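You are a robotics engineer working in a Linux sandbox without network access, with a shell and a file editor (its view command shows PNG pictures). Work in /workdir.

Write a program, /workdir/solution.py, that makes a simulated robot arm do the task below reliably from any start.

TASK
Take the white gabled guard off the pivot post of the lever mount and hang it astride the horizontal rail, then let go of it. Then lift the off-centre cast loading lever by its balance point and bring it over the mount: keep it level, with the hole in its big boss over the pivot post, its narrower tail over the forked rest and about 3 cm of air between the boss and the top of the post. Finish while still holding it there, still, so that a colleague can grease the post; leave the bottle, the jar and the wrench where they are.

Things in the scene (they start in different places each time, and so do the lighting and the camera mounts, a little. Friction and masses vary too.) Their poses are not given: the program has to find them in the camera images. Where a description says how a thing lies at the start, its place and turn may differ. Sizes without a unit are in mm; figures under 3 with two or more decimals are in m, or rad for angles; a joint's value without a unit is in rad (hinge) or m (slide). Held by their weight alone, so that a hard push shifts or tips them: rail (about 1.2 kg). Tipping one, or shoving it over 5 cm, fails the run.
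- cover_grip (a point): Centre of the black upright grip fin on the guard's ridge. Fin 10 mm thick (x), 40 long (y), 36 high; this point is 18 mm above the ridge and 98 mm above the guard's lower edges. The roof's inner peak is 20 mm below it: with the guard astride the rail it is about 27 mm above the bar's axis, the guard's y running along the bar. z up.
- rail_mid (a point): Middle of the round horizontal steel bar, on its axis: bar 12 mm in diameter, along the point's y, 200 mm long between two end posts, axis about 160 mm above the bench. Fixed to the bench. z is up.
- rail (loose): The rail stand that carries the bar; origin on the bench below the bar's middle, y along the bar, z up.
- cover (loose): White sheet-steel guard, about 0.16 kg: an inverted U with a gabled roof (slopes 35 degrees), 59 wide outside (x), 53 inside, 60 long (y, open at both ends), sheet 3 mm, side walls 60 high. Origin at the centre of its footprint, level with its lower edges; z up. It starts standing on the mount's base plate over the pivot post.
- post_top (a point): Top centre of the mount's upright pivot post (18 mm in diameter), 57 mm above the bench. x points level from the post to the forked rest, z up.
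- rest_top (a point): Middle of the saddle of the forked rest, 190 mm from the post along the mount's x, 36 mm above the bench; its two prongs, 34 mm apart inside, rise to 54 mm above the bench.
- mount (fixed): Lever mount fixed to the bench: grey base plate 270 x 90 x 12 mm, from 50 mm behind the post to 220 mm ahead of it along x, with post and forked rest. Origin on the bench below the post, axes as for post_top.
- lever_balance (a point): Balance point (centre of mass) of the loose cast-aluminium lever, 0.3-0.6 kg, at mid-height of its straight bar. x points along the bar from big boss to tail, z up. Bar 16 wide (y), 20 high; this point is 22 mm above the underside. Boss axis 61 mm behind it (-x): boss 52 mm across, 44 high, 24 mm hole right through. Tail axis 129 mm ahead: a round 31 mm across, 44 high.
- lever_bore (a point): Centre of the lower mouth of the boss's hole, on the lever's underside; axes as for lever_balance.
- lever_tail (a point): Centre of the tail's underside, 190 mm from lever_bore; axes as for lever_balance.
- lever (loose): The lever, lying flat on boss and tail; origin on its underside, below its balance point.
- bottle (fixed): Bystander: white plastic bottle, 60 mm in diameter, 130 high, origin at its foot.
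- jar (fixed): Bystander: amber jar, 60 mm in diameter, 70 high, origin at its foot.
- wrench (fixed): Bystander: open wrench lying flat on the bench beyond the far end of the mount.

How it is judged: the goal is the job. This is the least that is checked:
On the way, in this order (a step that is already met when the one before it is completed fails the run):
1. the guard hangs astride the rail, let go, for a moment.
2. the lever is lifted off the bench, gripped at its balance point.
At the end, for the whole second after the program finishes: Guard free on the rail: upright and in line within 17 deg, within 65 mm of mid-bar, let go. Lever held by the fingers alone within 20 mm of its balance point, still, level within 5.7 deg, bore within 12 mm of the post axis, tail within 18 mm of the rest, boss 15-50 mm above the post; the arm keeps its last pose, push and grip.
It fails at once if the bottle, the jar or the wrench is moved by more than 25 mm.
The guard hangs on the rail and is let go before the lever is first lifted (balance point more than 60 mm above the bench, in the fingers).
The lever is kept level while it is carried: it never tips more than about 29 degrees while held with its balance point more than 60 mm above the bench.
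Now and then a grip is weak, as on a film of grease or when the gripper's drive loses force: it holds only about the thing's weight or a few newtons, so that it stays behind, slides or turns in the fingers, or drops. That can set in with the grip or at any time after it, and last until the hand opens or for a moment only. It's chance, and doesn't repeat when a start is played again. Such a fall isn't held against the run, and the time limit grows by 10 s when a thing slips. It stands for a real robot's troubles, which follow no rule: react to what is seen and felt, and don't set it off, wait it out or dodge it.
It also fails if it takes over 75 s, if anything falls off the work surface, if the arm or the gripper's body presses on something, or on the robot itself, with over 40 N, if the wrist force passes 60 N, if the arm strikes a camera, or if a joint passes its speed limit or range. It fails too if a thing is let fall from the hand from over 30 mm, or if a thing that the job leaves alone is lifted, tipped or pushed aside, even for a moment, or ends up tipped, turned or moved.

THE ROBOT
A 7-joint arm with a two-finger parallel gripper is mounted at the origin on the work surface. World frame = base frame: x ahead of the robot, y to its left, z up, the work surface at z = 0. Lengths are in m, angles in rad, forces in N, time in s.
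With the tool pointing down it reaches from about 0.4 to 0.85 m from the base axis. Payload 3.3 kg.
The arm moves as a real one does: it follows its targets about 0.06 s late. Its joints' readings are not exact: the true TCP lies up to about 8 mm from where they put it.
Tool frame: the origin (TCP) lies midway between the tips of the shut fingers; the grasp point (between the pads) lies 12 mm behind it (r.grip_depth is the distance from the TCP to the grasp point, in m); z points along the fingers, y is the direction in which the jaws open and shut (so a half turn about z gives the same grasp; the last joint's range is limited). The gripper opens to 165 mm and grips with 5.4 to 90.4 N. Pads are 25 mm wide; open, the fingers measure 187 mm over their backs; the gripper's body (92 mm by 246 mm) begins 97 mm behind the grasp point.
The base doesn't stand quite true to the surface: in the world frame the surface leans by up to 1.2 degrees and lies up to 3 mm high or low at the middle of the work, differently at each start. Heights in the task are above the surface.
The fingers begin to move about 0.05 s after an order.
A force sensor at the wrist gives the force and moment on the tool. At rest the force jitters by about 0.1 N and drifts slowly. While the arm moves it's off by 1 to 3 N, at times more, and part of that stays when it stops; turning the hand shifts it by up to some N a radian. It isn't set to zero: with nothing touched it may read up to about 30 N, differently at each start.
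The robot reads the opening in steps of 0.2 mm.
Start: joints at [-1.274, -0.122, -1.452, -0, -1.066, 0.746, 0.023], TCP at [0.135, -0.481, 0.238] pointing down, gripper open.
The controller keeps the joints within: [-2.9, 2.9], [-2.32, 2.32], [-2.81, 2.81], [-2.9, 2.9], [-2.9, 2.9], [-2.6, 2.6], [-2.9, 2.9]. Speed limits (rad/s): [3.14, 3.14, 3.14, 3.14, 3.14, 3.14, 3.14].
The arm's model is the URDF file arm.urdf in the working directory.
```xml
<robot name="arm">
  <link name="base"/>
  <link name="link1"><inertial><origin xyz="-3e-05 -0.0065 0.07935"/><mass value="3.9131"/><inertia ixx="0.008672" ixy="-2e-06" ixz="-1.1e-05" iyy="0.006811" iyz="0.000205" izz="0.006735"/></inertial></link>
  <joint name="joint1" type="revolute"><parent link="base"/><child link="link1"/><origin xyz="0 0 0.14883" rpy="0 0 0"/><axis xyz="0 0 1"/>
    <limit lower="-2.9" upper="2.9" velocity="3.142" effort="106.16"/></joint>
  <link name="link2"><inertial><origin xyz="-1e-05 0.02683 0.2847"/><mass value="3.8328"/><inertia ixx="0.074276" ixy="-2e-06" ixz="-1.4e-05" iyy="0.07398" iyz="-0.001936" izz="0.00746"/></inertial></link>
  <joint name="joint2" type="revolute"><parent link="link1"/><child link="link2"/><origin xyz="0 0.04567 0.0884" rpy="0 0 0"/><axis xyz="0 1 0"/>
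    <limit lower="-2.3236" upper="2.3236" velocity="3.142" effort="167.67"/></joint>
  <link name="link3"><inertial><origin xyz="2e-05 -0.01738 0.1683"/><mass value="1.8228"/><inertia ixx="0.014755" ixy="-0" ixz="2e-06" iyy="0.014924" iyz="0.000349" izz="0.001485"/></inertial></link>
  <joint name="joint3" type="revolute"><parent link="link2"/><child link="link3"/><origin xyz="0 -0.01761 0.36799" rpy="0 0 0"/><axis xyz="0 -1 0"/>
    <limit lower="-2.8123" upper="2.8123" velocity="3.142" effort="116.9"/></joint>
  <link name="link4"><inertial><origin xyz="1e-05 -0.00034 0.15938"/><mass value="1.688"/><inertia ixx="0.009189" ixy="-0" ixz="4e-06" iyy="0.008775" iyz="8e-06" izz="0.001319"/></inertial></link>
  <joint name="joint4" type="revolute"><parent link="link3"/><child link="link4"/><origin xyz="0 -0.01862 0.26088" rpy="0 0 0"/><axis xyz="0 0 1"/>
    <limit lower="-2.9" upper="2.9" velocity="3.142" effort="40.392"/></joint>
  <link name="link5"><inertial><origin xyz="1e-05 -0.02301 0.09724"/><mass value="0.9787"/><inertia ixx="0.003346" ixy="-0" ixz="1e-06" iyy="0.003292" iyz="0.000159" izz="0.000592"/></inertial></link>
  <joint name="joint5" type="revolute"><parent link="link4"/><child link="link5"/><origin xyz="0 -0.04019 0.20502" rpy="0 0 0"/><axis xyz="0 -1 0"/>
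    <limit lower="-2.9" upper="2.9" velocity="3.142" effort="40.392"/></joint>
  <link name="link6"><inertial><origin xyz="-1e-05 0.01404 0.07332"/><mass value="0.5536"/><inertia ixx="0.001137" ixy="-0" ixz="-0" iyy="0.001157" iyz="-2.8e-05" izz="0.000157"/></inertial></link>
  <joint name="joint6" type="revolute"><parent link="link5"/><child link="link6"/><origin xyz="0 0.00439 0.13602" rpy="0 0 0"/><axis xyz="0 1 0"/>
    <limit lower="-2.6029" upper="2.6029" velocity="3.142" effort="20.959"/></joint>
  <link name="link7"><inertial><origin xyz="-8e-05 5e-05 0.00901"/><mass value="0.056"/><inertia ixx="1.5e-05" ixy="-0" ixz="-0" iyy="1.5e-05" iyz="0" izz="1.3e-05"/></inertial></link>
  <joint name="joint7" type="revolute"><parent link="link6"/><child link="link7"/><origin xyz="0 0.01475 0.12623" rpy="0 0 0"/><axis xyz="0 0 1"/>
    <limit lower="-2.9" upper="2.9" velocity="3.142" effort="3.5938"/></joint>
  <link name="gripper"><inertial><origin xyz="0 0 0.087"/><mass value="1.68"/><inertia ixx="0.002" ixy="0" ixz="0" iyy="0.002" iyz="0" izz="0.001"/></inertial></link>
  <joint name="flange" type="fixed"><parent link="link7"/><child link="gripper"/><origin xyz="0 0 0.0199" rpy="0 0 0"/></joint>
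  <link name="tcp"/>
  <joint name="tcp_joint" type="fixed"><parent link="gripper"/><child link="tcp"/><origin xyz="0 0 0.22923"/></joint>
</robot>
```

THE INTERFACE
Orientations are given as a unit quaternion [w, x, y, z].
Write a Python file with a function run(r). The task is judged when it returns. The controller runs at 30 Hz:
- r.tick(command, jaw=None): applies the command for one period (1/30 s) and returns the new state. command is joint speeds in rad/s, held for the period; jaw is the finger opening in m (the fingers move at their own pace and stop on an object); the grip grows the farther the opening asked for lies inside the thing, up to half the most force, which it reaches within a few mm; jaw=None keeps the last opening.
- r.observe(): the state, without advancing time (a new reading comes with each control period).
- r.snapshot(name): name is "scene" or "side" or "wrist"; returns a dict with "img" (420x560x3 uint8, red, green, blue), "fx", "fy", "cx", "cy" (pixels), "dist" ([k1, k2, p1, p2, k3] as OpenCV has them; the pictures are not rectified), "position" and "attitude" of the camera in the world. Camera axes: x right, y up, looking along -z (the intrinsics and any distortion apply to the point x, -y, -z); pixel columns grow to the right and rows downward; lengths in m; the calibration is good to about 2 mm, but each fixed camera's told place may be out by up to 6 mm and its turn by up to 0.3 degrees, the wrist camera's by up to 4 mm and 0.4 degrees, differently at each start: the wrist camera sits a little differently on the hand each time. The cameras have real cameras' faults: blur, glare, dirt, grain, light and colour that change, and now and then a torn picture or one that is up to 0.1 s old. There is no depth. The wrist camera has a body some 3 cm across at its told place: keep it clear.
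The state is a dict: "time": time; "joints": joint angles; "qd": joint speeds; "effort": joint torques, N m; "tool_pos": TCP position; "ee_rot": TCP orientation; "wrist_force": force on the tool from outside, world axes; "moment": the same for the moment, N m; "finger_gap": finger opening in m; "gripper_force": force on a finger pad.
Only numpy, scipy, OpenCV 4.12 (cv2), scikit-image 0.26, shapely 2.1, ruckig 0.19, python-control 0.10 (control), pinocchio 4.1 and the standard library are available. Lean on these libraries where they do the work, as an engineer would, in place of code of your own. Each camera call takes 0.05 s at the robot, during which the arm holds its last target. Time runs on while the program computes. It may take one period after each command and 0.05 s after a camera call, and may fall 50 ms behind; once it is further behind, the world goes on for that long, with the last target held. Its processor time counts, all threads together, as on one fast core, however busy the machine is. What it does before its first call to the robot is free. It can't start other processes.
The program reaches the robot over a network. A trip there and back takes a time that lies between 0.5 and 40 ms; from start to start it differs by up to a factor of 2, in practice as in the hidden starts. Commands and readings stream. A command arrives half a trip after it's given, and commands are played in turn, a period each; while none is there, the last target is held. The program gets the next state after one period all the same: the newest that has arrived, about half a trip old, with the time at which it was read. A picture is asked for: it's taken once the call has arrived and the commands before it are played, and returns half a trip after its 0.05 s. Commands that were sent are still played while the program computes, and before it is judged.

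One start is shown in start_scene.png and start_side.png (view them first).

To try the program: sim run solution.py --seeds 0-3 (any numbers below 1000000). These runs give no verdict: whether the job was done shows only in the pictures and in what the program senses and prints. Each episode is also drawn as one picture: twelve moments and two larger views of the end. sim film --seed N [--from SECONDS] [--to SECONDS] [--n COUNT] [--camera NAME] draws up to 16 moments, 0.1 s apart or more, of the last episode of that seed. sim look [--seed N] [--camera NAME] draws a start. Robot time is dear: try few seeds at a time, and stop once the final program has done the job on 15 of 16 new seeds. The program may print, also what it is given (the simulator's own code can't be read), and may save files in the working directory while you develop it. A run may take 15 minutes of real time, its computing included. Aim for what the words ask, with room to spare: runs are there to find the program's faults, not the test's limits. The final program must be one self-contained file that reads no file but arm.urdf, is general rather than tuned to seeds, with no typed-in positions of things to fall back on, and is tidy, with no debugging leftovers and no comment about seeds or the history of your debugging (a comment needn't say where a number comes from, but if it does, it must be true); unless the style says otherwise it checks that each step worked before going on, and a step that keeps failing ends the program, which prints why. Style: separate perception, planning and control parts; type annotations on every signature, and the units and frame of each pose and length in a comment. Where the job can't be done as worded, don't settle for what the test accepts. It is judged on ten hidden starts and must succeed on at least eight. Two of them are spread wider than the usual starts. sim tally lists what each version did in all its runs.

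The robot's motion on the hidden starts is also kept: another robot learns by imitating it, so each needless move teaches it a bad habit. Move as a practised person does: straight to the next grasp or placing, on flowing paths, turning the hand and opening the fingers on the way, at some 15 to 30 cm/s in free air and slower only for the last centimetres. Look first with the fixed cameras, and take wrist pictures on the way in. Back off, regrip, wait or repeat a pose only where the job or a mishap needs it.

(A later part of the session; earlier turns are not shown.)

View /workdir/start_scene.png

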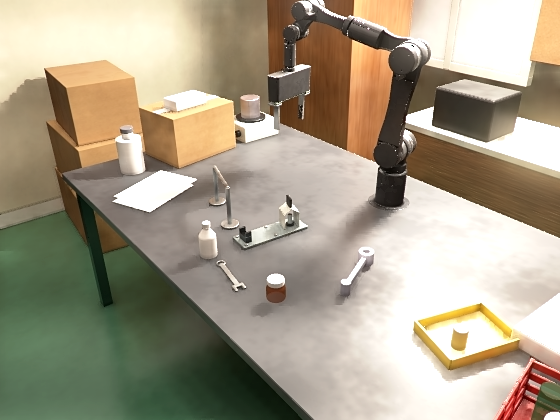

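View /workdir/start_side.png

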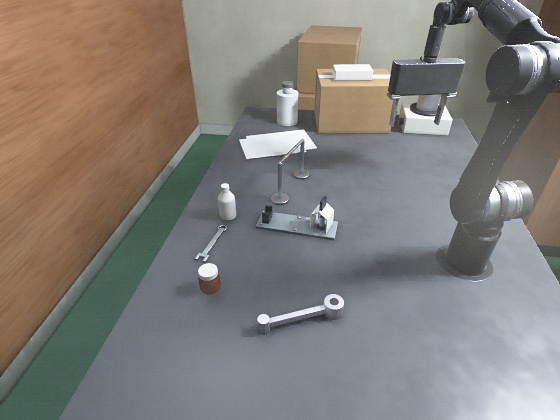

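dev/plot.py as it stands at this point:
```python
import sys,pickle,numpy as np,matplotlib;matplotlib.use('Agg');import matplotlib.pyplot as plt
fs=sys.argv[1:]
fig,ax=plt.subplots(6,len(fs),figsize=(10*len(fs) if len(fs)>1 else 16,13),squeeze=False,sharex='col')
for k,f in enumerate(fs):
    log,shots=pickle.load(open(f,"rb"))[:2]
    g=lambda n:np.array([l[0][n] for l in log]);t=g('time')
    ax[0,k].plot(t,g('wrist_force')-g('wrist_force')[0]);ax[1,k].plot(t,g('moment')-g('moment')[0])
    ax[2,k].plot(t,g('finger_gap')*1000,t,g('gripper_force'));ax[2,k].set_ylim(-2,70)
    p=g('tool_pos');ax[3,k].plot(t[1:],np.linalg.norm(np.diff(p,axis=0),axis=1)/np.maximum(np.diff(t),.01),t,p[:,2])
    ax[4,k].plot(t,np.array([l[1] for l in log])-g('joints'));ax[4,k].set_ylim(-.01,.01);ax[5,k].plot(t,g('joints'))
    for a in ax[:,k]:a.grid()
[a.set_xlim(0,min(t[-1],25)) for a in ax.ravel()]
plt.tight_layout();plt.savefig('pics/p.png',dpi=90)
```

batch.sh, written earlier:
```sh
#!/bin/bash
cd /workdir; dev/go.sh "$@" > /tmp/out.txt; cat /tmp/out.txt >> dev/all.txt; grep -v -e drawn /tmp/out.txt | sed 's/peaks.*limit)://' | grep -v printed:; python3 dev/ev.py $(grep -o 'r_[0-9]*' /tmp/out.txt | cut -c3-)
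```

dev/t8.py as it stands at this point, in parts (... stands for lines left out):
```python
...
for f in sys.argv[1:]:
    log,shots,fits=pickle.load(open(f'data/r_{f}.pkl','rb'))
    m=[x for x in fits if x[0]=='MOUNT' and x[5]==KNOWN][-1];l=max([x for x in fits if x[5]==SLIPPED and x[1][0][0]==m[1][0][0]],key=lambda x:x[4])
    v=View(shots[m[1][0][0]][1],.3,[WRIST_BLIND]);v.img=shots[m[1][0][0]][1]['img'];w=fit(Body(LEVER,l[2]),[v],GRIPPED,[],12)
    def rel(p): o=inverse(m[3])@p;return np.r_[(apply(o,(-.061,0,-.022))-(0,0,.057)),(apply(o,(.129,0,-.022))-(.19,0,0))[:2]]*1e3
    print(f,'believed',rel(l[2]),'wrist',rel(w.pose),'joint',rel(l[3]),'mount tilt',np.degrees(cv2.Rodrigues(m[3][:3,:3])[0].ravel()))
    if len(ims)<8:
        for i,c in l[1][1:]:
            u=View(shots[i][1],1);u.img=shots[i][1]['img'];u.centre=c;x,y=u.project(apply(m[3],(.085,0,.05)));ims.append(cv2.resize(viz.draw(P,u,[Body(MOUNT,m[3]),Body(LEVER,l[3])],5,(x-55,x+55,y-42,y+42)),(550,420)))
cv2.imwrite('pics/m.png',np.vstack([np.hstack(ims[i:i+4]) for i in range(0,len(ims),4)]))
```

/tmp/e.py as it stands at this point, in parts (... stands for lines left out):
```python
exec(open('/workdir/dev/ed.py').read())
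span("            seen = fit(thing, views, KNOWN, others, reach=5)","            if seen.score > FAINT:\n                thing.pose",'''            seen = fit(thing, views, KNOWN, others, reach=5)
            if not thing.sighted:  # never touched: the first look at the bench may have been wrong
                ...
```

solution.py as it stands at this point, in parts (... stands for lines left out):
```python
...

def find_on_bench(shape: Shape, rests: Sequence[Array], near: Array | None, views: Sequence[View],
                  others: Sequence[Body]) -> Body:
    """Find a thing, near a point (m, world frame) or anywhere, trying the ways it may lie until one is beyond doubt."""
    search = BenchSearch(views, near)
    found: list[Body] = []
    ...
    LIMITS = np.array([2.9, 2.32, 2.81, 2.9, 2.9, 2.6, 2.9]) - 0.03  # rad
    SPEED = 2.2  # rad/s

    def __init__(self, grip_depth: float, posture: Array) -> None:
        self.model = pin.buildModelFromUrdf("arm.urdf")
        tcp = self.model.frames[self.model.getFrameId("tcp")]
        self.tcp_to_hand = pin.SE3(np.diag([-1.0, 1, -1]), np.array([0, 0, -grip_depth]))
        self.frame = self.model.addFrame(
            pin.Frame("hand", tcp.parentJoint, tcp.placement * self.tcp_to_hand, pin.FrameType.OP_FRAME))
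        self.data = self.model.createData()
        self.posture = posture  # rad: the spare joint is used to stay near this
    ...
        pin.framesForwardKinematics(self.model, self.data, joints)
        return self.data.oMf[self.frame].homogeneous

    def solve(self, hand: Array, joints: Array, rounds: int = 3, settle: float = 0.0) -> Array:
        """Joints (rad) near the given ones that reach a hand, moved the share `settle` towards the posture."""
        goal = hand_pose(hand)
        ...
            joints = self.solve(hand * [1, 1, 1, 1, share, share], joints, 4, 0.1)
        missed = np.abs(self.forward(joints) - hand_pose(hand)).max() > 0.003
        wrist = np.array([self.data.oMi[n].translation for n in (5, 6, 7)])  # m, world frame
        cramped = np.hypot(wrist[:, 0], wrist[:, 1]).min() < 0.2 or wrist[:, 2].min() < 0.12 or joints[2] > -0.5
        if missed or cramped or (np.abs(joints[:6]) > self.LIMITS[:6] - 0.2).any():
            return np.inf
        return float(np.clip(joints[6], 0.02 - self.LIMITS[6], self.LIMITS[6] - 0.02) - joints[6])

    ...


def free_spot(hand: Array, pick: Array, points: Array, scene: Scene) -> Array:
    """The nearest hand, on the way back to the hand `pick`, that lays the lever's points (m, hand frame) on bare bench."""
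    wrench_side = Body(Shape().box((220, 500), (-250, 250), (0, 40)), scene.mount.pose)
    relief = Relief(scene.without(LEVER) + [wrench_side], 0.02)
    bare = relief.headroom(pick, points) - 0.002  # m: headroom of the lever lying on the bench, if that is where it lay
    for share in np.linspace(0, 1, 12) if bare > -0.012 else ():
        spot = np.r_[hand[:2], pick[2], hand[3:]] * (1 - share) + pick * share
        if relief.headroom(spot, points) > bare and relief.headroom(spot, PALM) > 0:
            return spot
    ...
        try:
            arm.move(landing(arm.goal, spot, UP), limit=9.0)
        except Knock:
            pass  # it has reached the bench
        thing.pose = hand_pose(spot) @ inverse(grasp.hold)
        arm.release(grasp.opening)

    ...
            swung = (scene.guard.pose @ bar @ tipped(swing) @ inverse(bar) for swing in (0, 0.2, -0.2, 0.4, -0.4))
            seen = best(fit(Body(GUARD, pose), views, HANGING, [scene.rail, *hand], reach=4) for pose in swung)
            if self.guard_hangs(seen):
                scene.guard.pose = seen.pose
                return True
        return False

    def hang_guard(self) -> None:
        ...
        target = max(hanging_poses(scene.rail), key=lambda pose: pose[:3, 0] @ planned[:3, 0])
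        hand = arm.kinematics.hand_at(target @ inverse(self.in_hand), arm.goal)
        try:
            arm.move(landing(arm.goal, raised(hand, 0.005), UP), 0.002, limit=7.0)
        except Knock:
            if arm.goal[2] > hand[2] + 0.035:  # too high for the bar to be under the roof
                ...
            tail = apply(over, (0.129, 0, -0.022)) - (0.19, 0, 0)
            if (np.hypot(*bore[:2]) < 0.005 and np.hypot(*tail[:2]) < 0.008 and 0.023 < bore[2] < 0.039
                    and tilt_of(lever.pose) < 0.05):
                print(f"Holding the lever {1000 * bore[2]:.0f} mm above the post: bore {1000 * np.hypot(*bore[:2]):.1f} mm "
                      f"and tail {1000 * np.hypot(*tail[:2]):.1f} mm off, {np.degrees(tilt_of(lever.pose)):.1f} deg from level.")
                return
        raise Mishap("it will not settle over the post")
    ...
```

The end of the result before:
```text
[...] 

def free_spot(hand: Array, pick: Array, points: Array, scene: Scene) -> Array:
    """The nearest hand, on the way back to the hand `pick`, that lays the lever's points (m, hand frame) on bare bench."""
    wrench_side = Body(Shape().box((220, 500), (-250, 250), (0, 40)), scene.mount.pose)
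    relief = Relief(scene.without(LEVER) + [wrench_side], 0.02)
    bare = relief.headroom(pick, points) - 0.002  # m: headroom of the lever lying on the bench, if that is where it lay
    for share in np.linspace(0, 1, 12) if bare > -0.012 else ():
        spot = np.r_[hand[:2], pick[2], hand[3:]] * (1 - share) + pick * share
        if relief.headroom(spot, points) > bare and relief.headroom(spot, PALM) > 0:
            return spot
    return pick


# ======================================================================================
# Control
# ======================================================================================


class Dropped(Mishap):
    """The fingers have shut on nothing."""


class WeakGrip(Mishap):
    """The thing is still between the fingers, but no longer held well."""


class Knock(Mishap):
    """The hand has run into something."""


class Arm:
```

```bash
cd /workdir; sed -i 's/,\.3,\[WRIST_BLIND\])/,True)/; s/shots\[i\]\[1\],1)/shots[i][1],False)/' dev/t8.py; python3 dev/t8.py 484561447 260287273 871096063 370976283; python3 dev/plot.py data/r_484561447.pkl data/r_260287273.pkl
```

View /workdir/pics/m.png

View /workdir/pics/p.png

```text
484561447 believed [ 1.0 -1.7 31.9  1.0 -2.5] wrist [ 0.4 -2.1 33.9  0.4 -2.7] joint [ 1.4 -0.8 27.6  1.4 -1.8] mount tilt [ -0.7  -0.3 -14.8]
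260287273 believed [ 1.1 -0.6 32.5  1.0 -1.2] wrist [ 1.2 -0.5 31.7  1.2 -1.1] joint [ 1.2 -0.5 32.7  1.2 -1.0] mount tilt [ 0.9 -0.9 11.0]
871096063 believed [ 0.3 -0.9 33.2  0.3 -1.2] wrist [ 0.9 -0.7 31.4  0.9 -0.9] joint [ 1.6 -0.3 27.9  1.6 -0.7] mount tilt [ 0.1 -0.5 12.5]
370976283 believed [ 2.7  0.0 32.7  2.7 -0.1] wrist [ 4.9 -0.5 31.5  4.9  0.5] joint [ 4.5 -0.7 33.5  4.5 -0.1] mount tilt [ 0.5 -0.6 -4.4]
```

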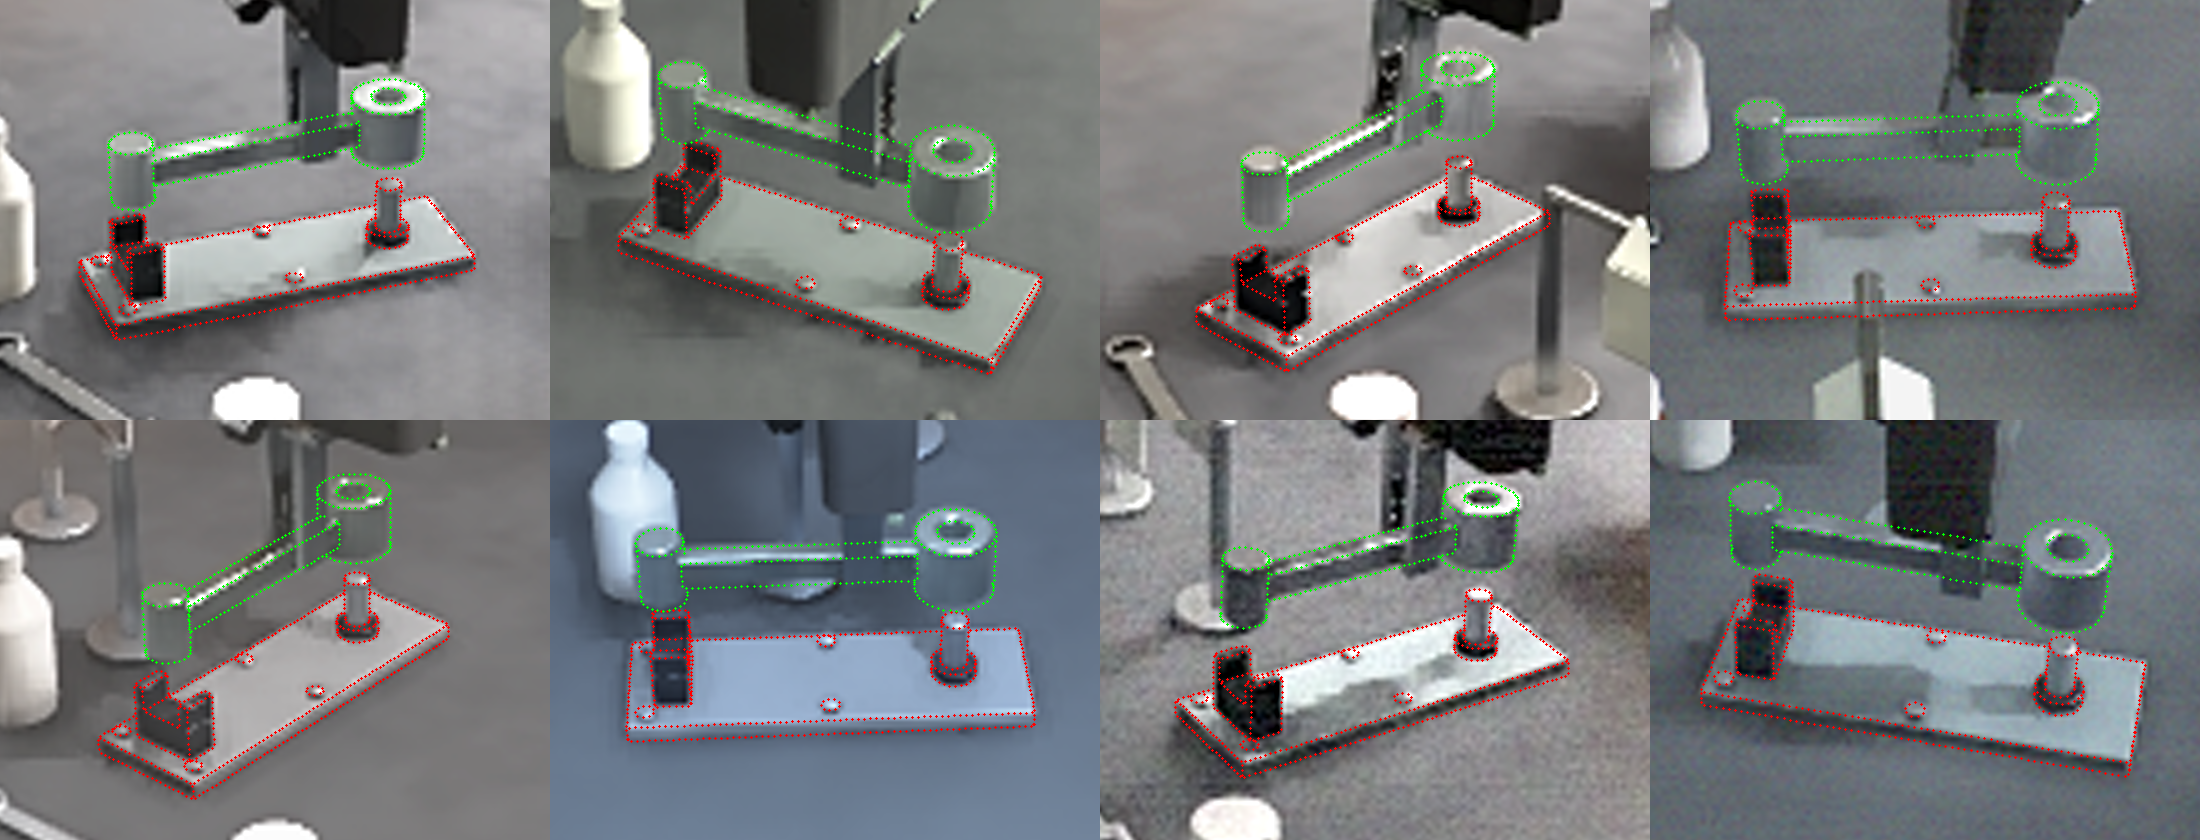

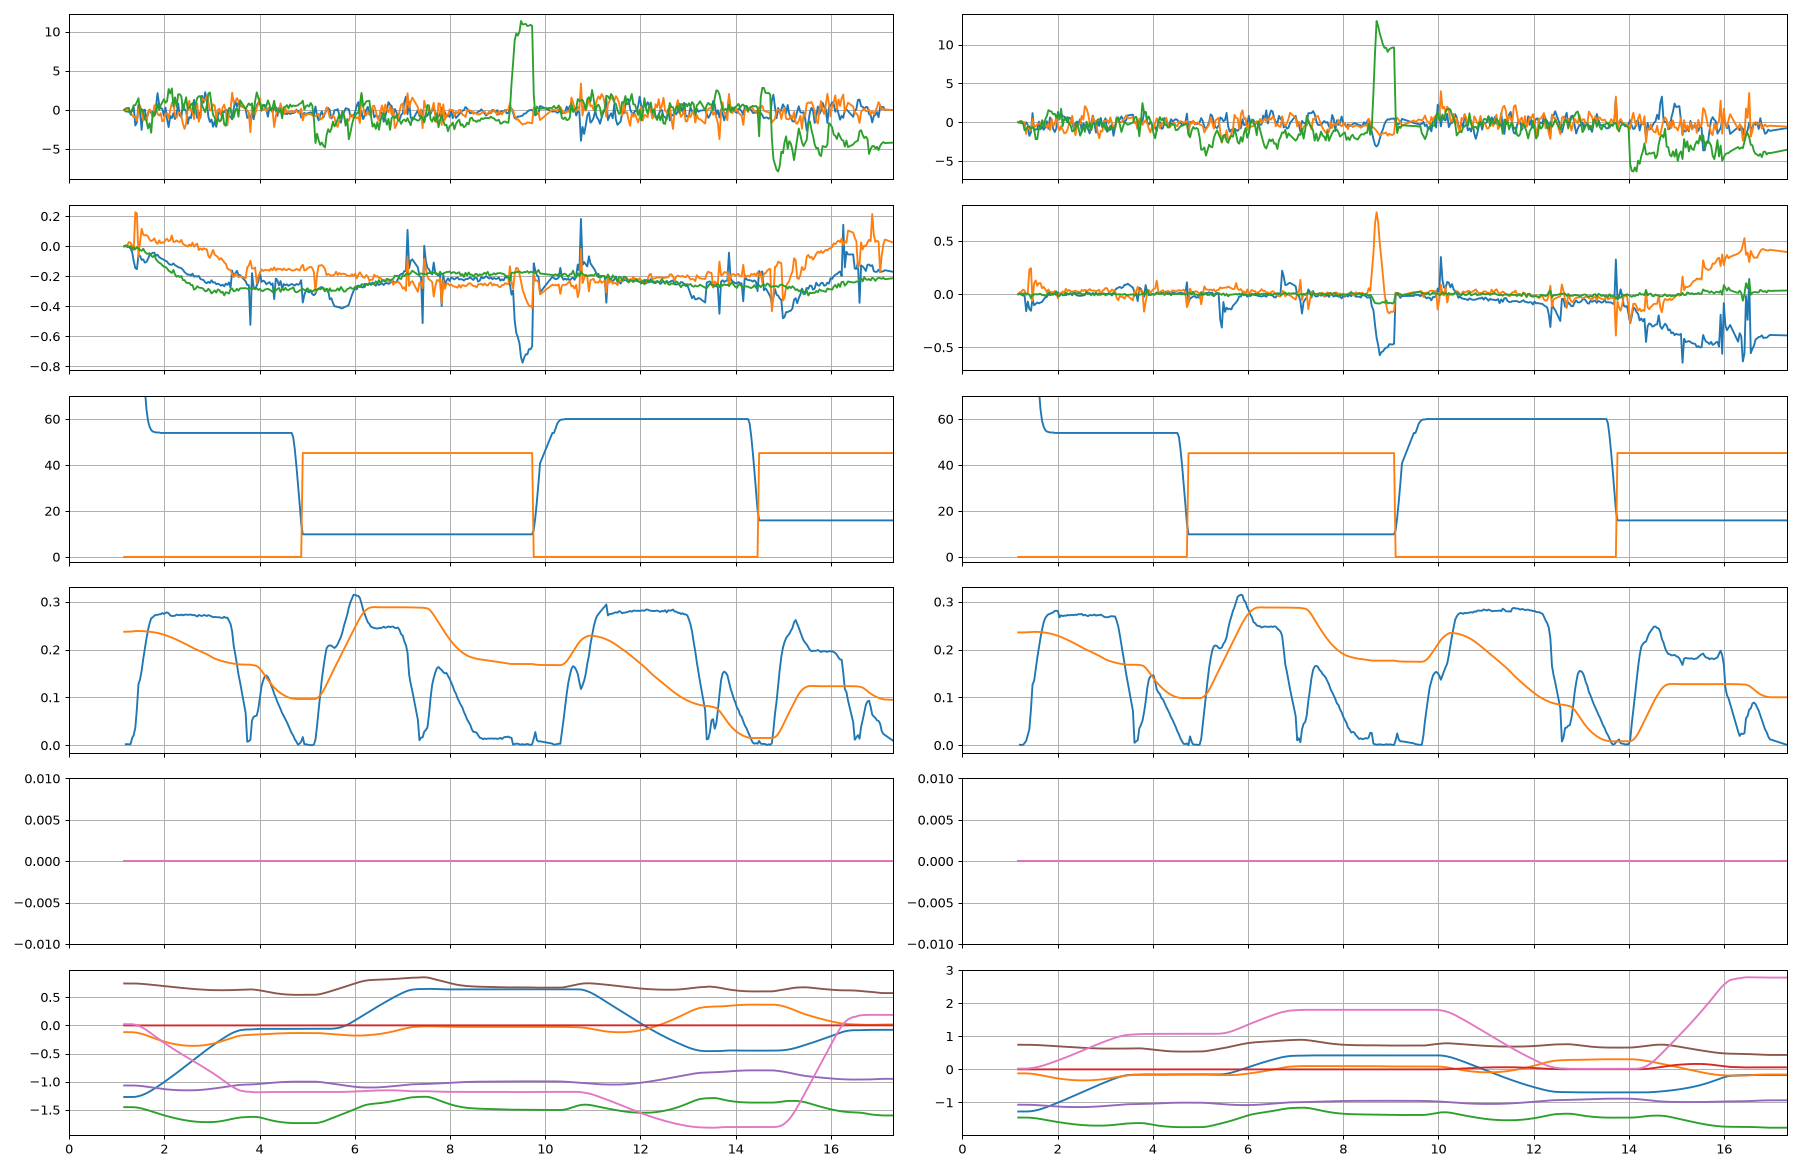

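```bash
cd /workdir; cat > /tmp/e.py <<'E'
exec(open('/workdir/dev/ed.py').read())
rep('''            pass  # it has reached the bench
''','''            if arm.goal[2] > spot[2] + 0.025:  # too high for that to have been the bench
                raise
''')
rep("raised(hand, 0.005), UP)","raised(hand, 0.004), UP)")
rep('''        self.tcp_to_hand = pin.SE3(''','''        tcp_to_hand = pin.SE3(''');rep("tcp.placement * self.tcp_to_hand","tcp.placement * tcp_to_hand")
rep("rounds: int = 3, settle: float = 0.0","rounds: int, settle: float")
rep('''    def __init__(self, grip_depth: float, posture: Array) -> None:
''','''    def __init__(self, grip_depth: float, posture: Array) -> None:
        """`grip_depth` (m) is how far the grasp point lies behind the TCP."""
''')
rep('''        cramped = np.hypot(wrist[:, 0], wrist[:, 1]).min() < 0.2 or wrist[:, 2].min() < 0.12 or joints[2] > -0.5
        if missed or cramped or''','''        cramped = np.hypot(wrist[:, 0], wrist[:, 1]).min() < 0.2 or wrist[:, 2].min() < 0.12
        stretched = joints[2] > -0.5
        if missed or cramped or stretched or''')
span("    bare = relief.headroom(pick","        spot = np.r_[hand",'''    bare = relief.headroom(pick, points) - 0.002  # m: headroom of the lever when it lies on the bench
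    if bare < -0.012:  # it was picked from on or close by something
        return pick
    for share in np.linspace(0, 1, 12):
''')
rep('''    """The nearest hand, on the way back to the hand `pick`, that lays the lever's points (m, hand frame) on bare bench."""
''','''    """The first hand on the way back to the hand `pick` that lays the lever's points (m, hand frame) on bare bench."""
    # The wrench lies somewhere beyond the mount's far end (mm, mount's frame).
''')
rep('''"""Find a thing, near a point (m, world frame) or anywhere, trying the ways it may lie until one is beyond doubt."""''','''"""Find a thing near a point (m, world frame) or anywhere, trying the ways it may lie until one is certain."""''')
rep('''                print(f"Holding the lever {1000 * bore[2]:.0f} mm above the post: bore {1000 * np.hypot(*bore[:2]):.1f} mm "
                      f"and tail {1000 * np.hypot(*tail[:2]):.1f} mm off, {np.degrees(tilt_of(lever.pose)):.1f} deg from level.")''','''                print(f"Holding the lever {1000 * bore[2]:.0f} mm above the post: "
                      f"bore {1000 * np.hypot(*bore[:2]):.1f} mm and tail {1000 * np.hypot(*tail[:2]):.1f} mm off, "
                      f"{np.degrees(tilt_of(lever.pose)):.1f} deg from level.")''')
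rep('''                scene.guard.pose = seen.pose
''','''                scene.guard.pose = seen.pose
                print(f"The guard hangs on the rail, {np.degrees(tilt_of(seen.pose)):.1f} deg from upright.")
''')
rep("(0, 0, 0.11), ","(0, 0, 0.11), ") if False else None
save()
E
python3 /tmp/e.py; awk 'length>120{print FILENAME": "FNR": "length}' solution.py; python3 -m pyflakes solution.py; sed -n '/^class Arm/,$p' solution.py; echo "LEVER_GRASPS=LEVER_GRASPS[:1]" > /tmp/f.py; dev/batch.sh 103 0 /tmp/f.py
```

```text
solution.py: 1248: 121
class Arm:
    """Plays paths of the hand frame and watches the grip and the wrist force."""

    SENSOR = 0.218  # m from the grasp point up to the wrist's force sensor
    FIRM = 36.0  # N on a pad: the least of a sound grip

    def __init__(self, robot: Any) -> None:
        self.robot = robot
        self.state = robot.observe()
        self.joints = np.array(self.state["joints"], float)  # rad, as commanded
        self.kinematics = Kinematics(robot.grip_depth, self.joints.copy())
        self.hand = hand_from(self.kinematics.forward(self.joints))  # as commanded
        self.ahead = np.zeros((0, 6))  # hands still to be commanded, one a period
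        self.jaw = float(self.state["finger_gap"])  # m, as commanded
        self.held = 0.0  # m: width of what is in the fingers
        self.weak_periods = 0  # for how long the pads' force has been too low
        self.loads = [np.r_[self.state["wrist_force"], self.state["moment"]]] * 8  # latest last
        self.unloaded = self.load(8)  # the wrist's load in free air, followed slowly as it drifts

    @property
    def goal(self) -> Array:
        """The hand at which the motion under way ends."""
        return self.ahead[-1] if len(self.ahead) else self.hand

    def sensed_pose(self) -> Array:
        """Pose of the hand frame (m, world frame) by the joints' readings."""
        return self.kinematics.forward(np.array(self.robot.observe()["joints"]))

    def load(self, periods: int) -> Array:
        """Mean wrist force (N) and moment (N m) over the last periods; world axes, not zeroed."""
        return np.mean(self.loads[-periods:], axis=0)

    def tick(self) -> None:
        """One control period."""
        joints = self.joints
        if len(self.ahead):
            joints = self.kinematics.advance(joints, self.hand, self.ahead[0])
            self.hand, self.ahead = self.ahead[0], self.ahead[1:]
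        step = np.clip(joints, -Kinematics.LIMITS, Kinematics.LIMITS) - self.joints
        step /= max(1.0, np.abs(step).max() / (1.1 * Kinematics.SPEED * PERIOD))
        self.joints = self.joints + step
        self.state = self.robot.tick(step / PERIOD, jaw=self.jaw)
        self.weak_periods = self.weak_periods + 1 if self.state["gripper_force"] < self.FIRM else 0
        self.loads = self.loads[1:] + [np.r_[self.state["wrist_force"], self.state["moment"]]]

    def check_grip(self, firm: bool) -> None:
        """Raise if the thing has left the fingers or, with `firm`, if they have lost force."""
        if self.held and self.state["finger_gap"] < self.held - 0.004:
            self.held = 0.0
            raise Dropped("it slipped out of the fingers")
        if self.held and firm and self.weak_periods >= 3:
            raise WeakGrip(f"the grip fell to {self.state['gripper_force']:.0f} N")

    def move(self, path: Array, spare: float = 0.0, limit: float = 22.0, firm: bool = False) -> None:
        """Add a path of offsets to what is left of the last one, and play it to `spare` (m) from its end.

        Stops and raises if the grip fails or the wrist force changes by `limit` (N).
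        """
        hands = self.hand + overlay((1, self.ahead - self.hand), (1, path))
        self.ahead = self.kinematics.playable(self.joints, hands)[1:]
        self.unloaded = self.load(8)
        while len(self.ahead) and np.linalg.norm((self.goal - self.hand) * SWEEP) >= spare:
            before = self.hand
            self.tick()
            if np.linalg.norm((self.load(2) - self.unloaded)[:3]) > limit:
                self.ahead = self.hand + np.outer(np.arange(1, 6), before - self.hand)
                self.finish()
                raise Knock("the hand met something on its way")
            self.unloaded += np.clip(self.loads[0] - self.unloaded, -0.5, 0.5) * 0.1
            try:
                self.check_grip(firm)
            except Mishap:
                self.brake()
                raise

    def finish(self) -> None:
        """Play what is left of the path."""
        while len(self.ahead):
            self.tick()

    def brake(self) -> None:
        """Come smoothly to rest along the path."""
        self.ahead = resample(np.vstack([self.hand, self.ahead]), np.cumsum(np.linspace(1, 0, 8)[1:-1]))
        self.finish()

    def grip(self, width: float) -> None:
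        """Shut the fingers as the path ends, and wait until they press on something `width` (m) thick."""
        self.jaw = 0.0
        self.finish()
        for _ in range(25):
            if self.state["gripper_force"] > 3.0 and abs(self.state["finger_gap"] - width) < 0.002:
                self.held, self.weak_periods = width, 0
                self.tick()
                return
            self.tick()
        raise Mishap(f"the fingers shut to {1000 * self.state['finger_gap']:.0f} mm, not {1000 * width:.0f} mm")

    def release(self, opening: float) -> None:
        """Open the fingers (m) and wait until they are clear of what they held."""
        self.jaw, self.held = opening, 0.0
        for _ in range(30):
            if self.state["finger_gap"] > opening - 0.02:
                return
            self.tick()
        raise Mishap("the fingers do not open")

    def seat(self, contact: Array, across: Array, depth: float) -> None:
        """Feel down by at most `depth` (m) until the held thing's load is borne with no push to either side.

        The hand yields along the level unit vector `across`. `contact` (m) is where the thing will touch.
        Both are in the world frame.
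        """
        reach = contact - apply(hand_pose(self.goal), (0, 0, self.SENSOR))
        lowest, calm = self.goal[2] - depth, 0
        for _ in range(60):
            push = self.load(2) - self.unloaded
            # The moment tells the sideways force with less noise than the force reading does.
            sideways = (reach @ across * push[2] - push[3:] @ np.cross(across, UP)) / reach[2]
            calm = calm + 1 if push[2] > 2.5 and abs(sideways) < 0.6 else 0
            if calm == 4 or self.hand[2] < lowest:
                break
            step = across * np.clip(0.00025 * sideways, -0.0006, 0.0006)
            step[2] = -np.clip(0.00012 * (4.5 - push[2]), 0.0, 0.0005)
            self.ahead = self.hand + overlay((0, self.ahead - self.hand), (0, np.r_[step, 0, 0, 0][None]))
            self.tick()
            self.check_grip(firm=False)
        self.ahead = self.ahead[:0]


# ======================================================================================
# The job
# ======================================================================================

ON_THE_WAY = 0.007  # m short of a path's end at which the wrist picture is taken
ATTEMPTS = 5


class Job:
    """The steps of the task, each one checked, and the way back from a mishap."""

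    def __init__(self, robot: Any) -> None:
        self.robot = robot
        self.arm = Arm(robot)
        self.camera_to_hand = inverse(self.wrist_view().pose) @ self.arm.sensed_pose()  # m; the arm is at rest
        self.scene, self.first_views = self.look_around()
        self.in_hand = np.eye(4)  # pose of the held thing in the hand frame (m)

    def fixed_views(self) -> list[View]:
        """Pictures from both fixed cameras."""
        return [View(self.robot.snapshot(name), wrist=False) for name in ("scene", "side")]

    def wrist_view(self) -> View:
        """A picture from the wrist camera."""
        return View(self.robot.snapshot("wrist"), wrist=True)

    def hand_parts(self) -> list[Body]:
        """The gripper and its fingers as they are now."""
        return hand_parts(self.arm.sensed_pose(), self.arm.state["finger_gap"])

    def held(self, shape: Shape) -> Body:
        """The thing in the fingers, where it is believed to be now."""
        return Body(shape, self.arm.sensed_pose() @ self.in_hand)

    def look_around(self) -> tuple[Scene, list[View]]:
        """Everything as the fixed cameras see it, and their pictures."""
        for least in (SURE, SURE, FAINT):
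            views = self.fixed_views()
            scene = survey(views)
            missing = [name for name in ("mount", "guard", "rail", "lever") if getattr(scene, name).score < least]
            if not missing and apart(scene.mount.pose, scene.guard.pose) < 0.035:
                return scene, views
        raise Mishap(f"cannot find the {', '.join(missing) or 'guard on the mount'}")

    def look_closely(self, body: Body, others: Sequence[Body]) -> View:
        """Correct a body's pose with the wrist camera, `others` hiding parts of it, and return the picture."""
        for least in (SURE + 0.1, FAINT, FAINT):
            view = self.wrist_view()
            seen = fit(body, [view], KNOWN, [*others, *self.hand_parts()[1:]], reach=20 if body.sighted else 32)
            if seen.score > least:
                self.scene.correct(body, seen.pose)
                return view
            self.arm.finish()
        raise Mishap("the wrist camera does not show what it should")

    def look_at_covered_post(self) -> None:
        """Place the guard by the mount under it, as the hand hides much of the guard itself."""
        mount, guard = self.scene.mount, self.scene.guard
        on_mount = inverse(mount.pose) @ guard.pose
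        view = self.look_closely(mount, [guard])
        guard.pose, guard.sighted = mount.pose @ on_mount, True
        seen = fit(guard, [view], ON_MOUNT, self.hand_parts()[1:], reach=7)
        if seen.score > SURE:
            guard.pose = seen.pose

    def look_in_hand(self, shape: Shape, view: View) -> None:
        """Correct the held thing's pose in the hand from a wrist picture, if that shows it well."""
        pose = view.pose @ self.camera_to_hand
        seen = fit(Body(shape, pose @ self.in_hand), [view], GRIPPED, hand_parts(pose, self.arm.held)[1:], reach=12)
        if seen.score > SURE:
            self.in_hand = inverse(pose) @ seen.pose

    def pick(self, thing: Body, grasp: Grasp) -> None:
        """Go to a thing, look at it on the way in, and grip it."""
        arm, scene = self.arm, self.scene
        arm.jaw = grasp.opening
        pose = levelled(thing.pose) @ grasp.hold
        hand = arm.kinematics.hand_at(pose)
        on_post = thing is scene.guard and apart(thing.pose, scene.mount.pose) < 0.035 and tilt_of(thing.pose) < 0.1
        away = np.linalg.norm((hand - arm.goal) * SWEEP) > 0.03  # unless it has just been set down under the hand
        if away:
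            aside = -0.05 if thing is scene.guard and not on_post else 0.0  # m: brings it out from behind the bracket
            hover = np.r_[apply(pose, (aside, 0, 0.07)), hand[3:]]
            outline = np.vstack([PALM, fingertips(grasp.opening)])
            arm.move(transfer(arm.goal, hover, Relief(scene.without(), 0.02), outline, TRAVEL, 0.016), ON_THE_WAY)
        if away and on_post:
            self.look_at_covered_post()
        elif away or thing is scene.lever:
            self.look_closely(thing, scene.without(thing.shape))
        pose = levelled(thing.pose) @ grasp.hold
        arm.move(landing(arm.goal, arm.kinematics.hand_at(pose, arm.goal), pose[:3, 2]), 0.002, limit=9.0)
        arm.grip(grasp.width)
        self.in_hand = inverse(grasp.hold)

    def carry(self, shape: Shape, target: Array, above: float, firm: bool) -> None:
        """Take the held thing nearly to the point `above` (m) over its target pose (m, world frame)."""
        arm = self.arm
        outline = np.vstack([PALM, fingertips(arm.held), apply(self.in_hand, shape.points[::3])])
        hover = raised(arm.kinematics.hand_at(target @ inverse(self.in_hand)), above)
        relief = Relief(self.scene.without(shape), 0.024)
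        arm.move(transfer(arm.goal, hover, relief, outline, CARRY, 0.022), ON_THE_WAY, firm=firm)

    def put_down(self, thing: Body, spot: Array, grasp: Grasp) -> None:
        """Lower the held thing until the hand is at `spot`, and let go."""
        arm = self.arm
        if np.linalg.norm((spot - arm.goal) * SWEEP * [1, 1, 0, 1, 1, 1]) > 0.01:
            outline = np.vstack([PALM, apply(self.in_hand, thing.shape.points[::3])])
            relief = Relief(self.scene.without(thing.shape), 0.016)
            arm.move(transfer(arm.goal, raised(spot, 0.025), relief, outline, CARRY, 0.02), 0.015)
        try:
            arm.move(landing(arm.goal, spot, UP), limit=9.0)
        except Knock:
            if arm.goal[2] > spot[2] + 0.025:  # too high for that to have been the bench
                raise
        thing.pose = hand_pose(spot) @ inverse(grasp.hold)
        arm.release(grasp.opening)

    def find_again(self, thing: Body, rests: Sequence[Array], opening: float) -> None:
        """Open the fingers (m), draw back if they are in the cameras' way, and look for a lost thing."""
        arm = self.arm
        arm.release(opening)
        headroom = Relief(self.scene.without(), 0.02).headroom(arm.goal, fingertips(opening))
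        arm.move(stroke(raised(np.zeros(6), float(np.clip(0.03 - headroom, 0.0, 0.06))), RISE))
        for _ in range(2):
            views, hand = self.fixed_views(), self.hand_parts()
            others = self.scene.without(thing.shape) + hand
            register(views, self.scene.mount, self.scene.without(MOUNT, thing.shape) + hand)
            seen = fit(thing, views, KNOWN, others, reach=5)
            if not thing.sighted:  # never touched: the first look at the bench may have been wrong
                seen = best([seen, find_on_bench(thing.shape, rests[:1], None, views, others)])
            elif seen.score < 0.46:  # it has not just stayed behind
                for view, first in zip(views, self.first_views):
                    view.keep_new_edges(first, hand[:1])
                seen = best([seen, find_on_bench(thing.shape, rests, arm.goal[:3], views, others)])
            if seen.score > FAINT:
                thing.pose = seen.pose
                return
        raise Mishap("it is nowhere to be seen")

    def guard_hangs(self, guard: Body) -> bool:
        """Whether a guard, as seen, is upright astride the rail near its middle."""
        on_rail = inverse(self.scene.rail.pose) @ guard.pose
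        bar = apply(on_rail, (0, 0, 0.071)) - (0, 0, 0.16)  # m, rail's frame: where the guard wants the bar's axis
        return bool(guard.score > SURE and tilt_of(on_rail) < 0.24 and abs(wrap(yaw_of(on_rail), np.pi)) < 0.24
                    and np.hypot(bar[0], bar[2]) < 0.016 and abs(bar[1]) < 0.05)

    def look_at_rail(self) -> bool:
        """Whether the fixed cameras show the guard hanging as it should."""
        scene = self.scene
        for cameras in (slice(0, 2), slice(0, 1), slice(1, 2)):  # then singly, in case one is blocked or dazzled
            views, hand = self.fixed_views()[cameras], self.hand_parts()
            register(views, scene.rail, [scene.guard, *hand])
            bar = pose_at((0, 0, 0.071))  # the bar's axis in the hanging guard's frame (m)
            swung = (scene.guard.pose @ bar @ tipped(swing) @ inverse(bar) for swing in (0, 0.2, -0.2, 0.4, -0.4))
            seen = best(fit(Body(GUARD, pose), views, HANGING, [scene.rail, *hand], reach=4) for pose in swung)
            if self.guard_hangs(seen):
                scene.guard.pose = seen.pose
                print(f"The guard hangs on the rail, {np.degrees(tilt_of(seen.pose)):.1f} deg from upright.")
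                return True
        return False

    def hang_guard(self) -> None:
        """One try at taking the guard from where it is and leaving it astride the rail."""
        arm, scene = self.arm, self.scene
        if scene.guard.pose[2, 3] > 0.075 and tilt_of(scene.guard.pose) < 0.3 and self.look_at_rail():
            return  # it slipped from the fingers straight onto the rail
        grasp, target = choose_grasp(arm.kinematics, arm.goal, scene.guard, GUARD_GRASPS, hanging_poses(scene.rail),
                                     scene.without(GUARD), hand_from(scene.lever.pose)[3])
        self.pick(scene.guard, grasp)
        pick = arm.goal
        try:
            try:
                self.carry(GUARD, target, 0.11, firm=True)
            except WeakGrip:
                if np.linalg.norm((arm.goal - pick)[:2]) < 0.01:
                    raise
                self.carry(GUARD, target, 0.11, firm=False)  # by now the rail is the handiest place to leave it
            self.lower_onto_rail(target)
        except Mishap:
            if arm.held:
                self.put_down(scene.guard, pick, grasp)
            raise
        scene.guard.pose = self.held(GUARD).pose
        arm.release(grasp.opening)
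        if not self.look_at_rail():
            raise Mishap("it does not hang upright on the rail")

    def lower_onto_rail(self, planned: Array) -> None:
        """Look at the rail and lower the guard to about the planned pose (m, world frame), the bar in its peak."""
        arm, scene = self.arm, self.scene
        view = self.look_closely(scene.rail, [self.held(GUARD)])
        self.look_in_hand(GUARD, view)
        target = max(hanging_poses(scene.rail), key=lambda pose: pose[:3, 0] @ planned[:3, 0])
        hand = arm.kinematics.hand_at(target @ inverse(self.in_hand), arm.goal)
        try:
            arm.move(landing(arm.goal, raised(hand, 0.004), UP), 0.002, limit=7.0)
        except Knock:
            if arm.goal[2] > hand[2] + 0.035:  # too high for the bar to be under the roof
                raise
        arm.seat(apply(target, (0, 0, 0.076)), target[:3, 0], arm.goal[2] - hand[2] + 0.009)

    def look_at_lever(self) -> Body:
        """The held lever over the mount, as all three cameras show it."""
        scene = self.scene
        for _ in range(3):
            lever, hand = self.held(LEVER), self.hand_parts()
            close = self.look_closely(scene.mount, [lever])
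            views, others = self.fixed_views(), [scene.rail, scene.guard, *hand]
            register(views, scene.mount, [lever, *others])
            for pitches in ((0.0,), (0.0, 0.1, -0.1, 0.2, -0.2, 0.35, -0.35)):
                seen = best(fit(Body(LEVER, lever.pose @ tipped(pitch)), [close, *views], SLIPPED, others)
                            for pitch in pitches)
                if seen.score > 0.5:
                    break
            if seen.score > SURE:
                return seen
        raise WeakGrip("it is not where it should be in the fingers")

    def present_lever(self) -> None:
        """One try at taking the lever from where it is and holding it over the mount."""
        arm, scene = self.arm, self.scene
        grasp, target = choose_grasp(arm.kinematics, arm.goal, scene.lever, LEVER_GRASPS, [presenting_pose(scene.mount)],
                                     scene.without(LEVER), None)
        self.pick(scene.lever, grasp)
        pick = arm.goal
        try:
            self.carry(LEVER, target, 0.025, firm=True)
            view = self.look_closely(scene.mount, [self.held(LEVER)])
            self.look_in_hand(LEVER, view)
            self.hold_over_mount(grasp)
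        except Mishap:
            if arm.held:
                spot = free_spot(arm.goal, pick, apply(inverse(grasp.hold), LEVER.points[::3]), scene)
                self.put_down(scene.lever, spot, grasp)
            raise

    def hold_over_mount(self, grasp: Grasp) -> None:
        """Bring the lever down to its place over the mount, and correct that until the cameras agree."""
        arm, scene = self.arm, self.scene
        for _ in range(ATTEMPTS):
            hand = arm.kinematics.hand_at(presenting_pose(scene.mount) @ inverse(self.in_hand), arm.goal)
            arm.move(landing(arm.goal, hand, UP), limit=9.0, firm=True)
            lever = self.look_at_lever()
            self.in_hand = inverse(arm.sensed_pose()) @ lever.pose
            arm.tick()
            arm.check_grip(firm=True)
            if np.linalg.norm(self.in_hand[:3, 3]) > 0.014 or tilt_of(grasp.hold @ self.in_hand) > 0.25:
                raise WeakGrip("it has slid or turned in the fingers")
            over = inverse(scene.mount.pose) @ lever.pose
            bore = apply(over, (-0.061, 0, -0.022)) - (0, 0, 0.057)  # m from the post's top, mount's frame
            tail = apply(over, (0.129, 0, -0.022)) - (0.19, 0, 0)
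            if (np.hypot(*bore[:2]) < 0.005 and np.hypot(*tail[:2]) < 0.008 and 0.023 < bore[2] < 0.039
                    and tilt_of(lever.pose) < 0.05):
                print(f"Holding the lever {1000 * bore[2]:.0f} mm above the post: "
                      f"bore {1000 * np.hypot(*bore[:2]):.1f} mm and tail {1000 * np.hypot(*tail[:2]):.1f} mm off, "
                      f"{np.degrees(tilt_of(lever.pose)):.1f} deg from level.")
                return
        raise Mishap("it will not settle over the post")

    def persist(self, name: str, step: Callable[[], None], thing: Body, rests: Sequence[Array]) -> None:
        """Try a step until it works, finding its thing again after each mishap."""
        for attempt in range(1, ATTEMPTS + 1):
            try:
                step()
                return
            except Mishap as mishap:
                print(f"{self.arm.state['time']:.1f} s, {name}, try {attempt}: {mishap}")
                if self.arm.held:
                    raise Mishap(f"the {name} cannot be set down safely") from mishap
                if attempt < ATTEMPTS and not isinstance(mishap, WeakGrip):
                    self.find_again(thing, rests, max(self.arm.jaw, 0.06))
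        raise Mishap(f"{ATTEMPTS} tries with the {name} have failed")


def run(r: Any) -> None:
    """Do the job with the robot `r`, or print why it was given up."""
    try:
        job = Job(r)
        job.persist("guard", job.hang_guard, job.scene.guard, GUARD_RESTS)
        job.persist("lever", job.present_lever, job.scene.lever, LEVER_RESTS)
    except Mishap as mishap:
        print(f"Stopped: {mishap}.")
seed 103: ran (18.4 s, 1.01 s of it while the program computed)
   {'wrist_N': 10.37, 'joint_speed': 0.72}
    The guard hangs on the rail, 0.8 deg from upright.
    Holding the lever 33 mm above the post: bore 2.7 mm and tail 2.5 mm off, 0.2 deg from level.
    data/r_815322264.pkl
1 run
 815322264 lever 0.48 bore [ 1.1 -3.3 32.3] tail [ 1.1 -4.0] tilt 1.2 | guard 0.65 [-2.4 -0.5 88.0] tilt 1.6 | by [ 1.3  1.5] gap 15.9 F 45
```

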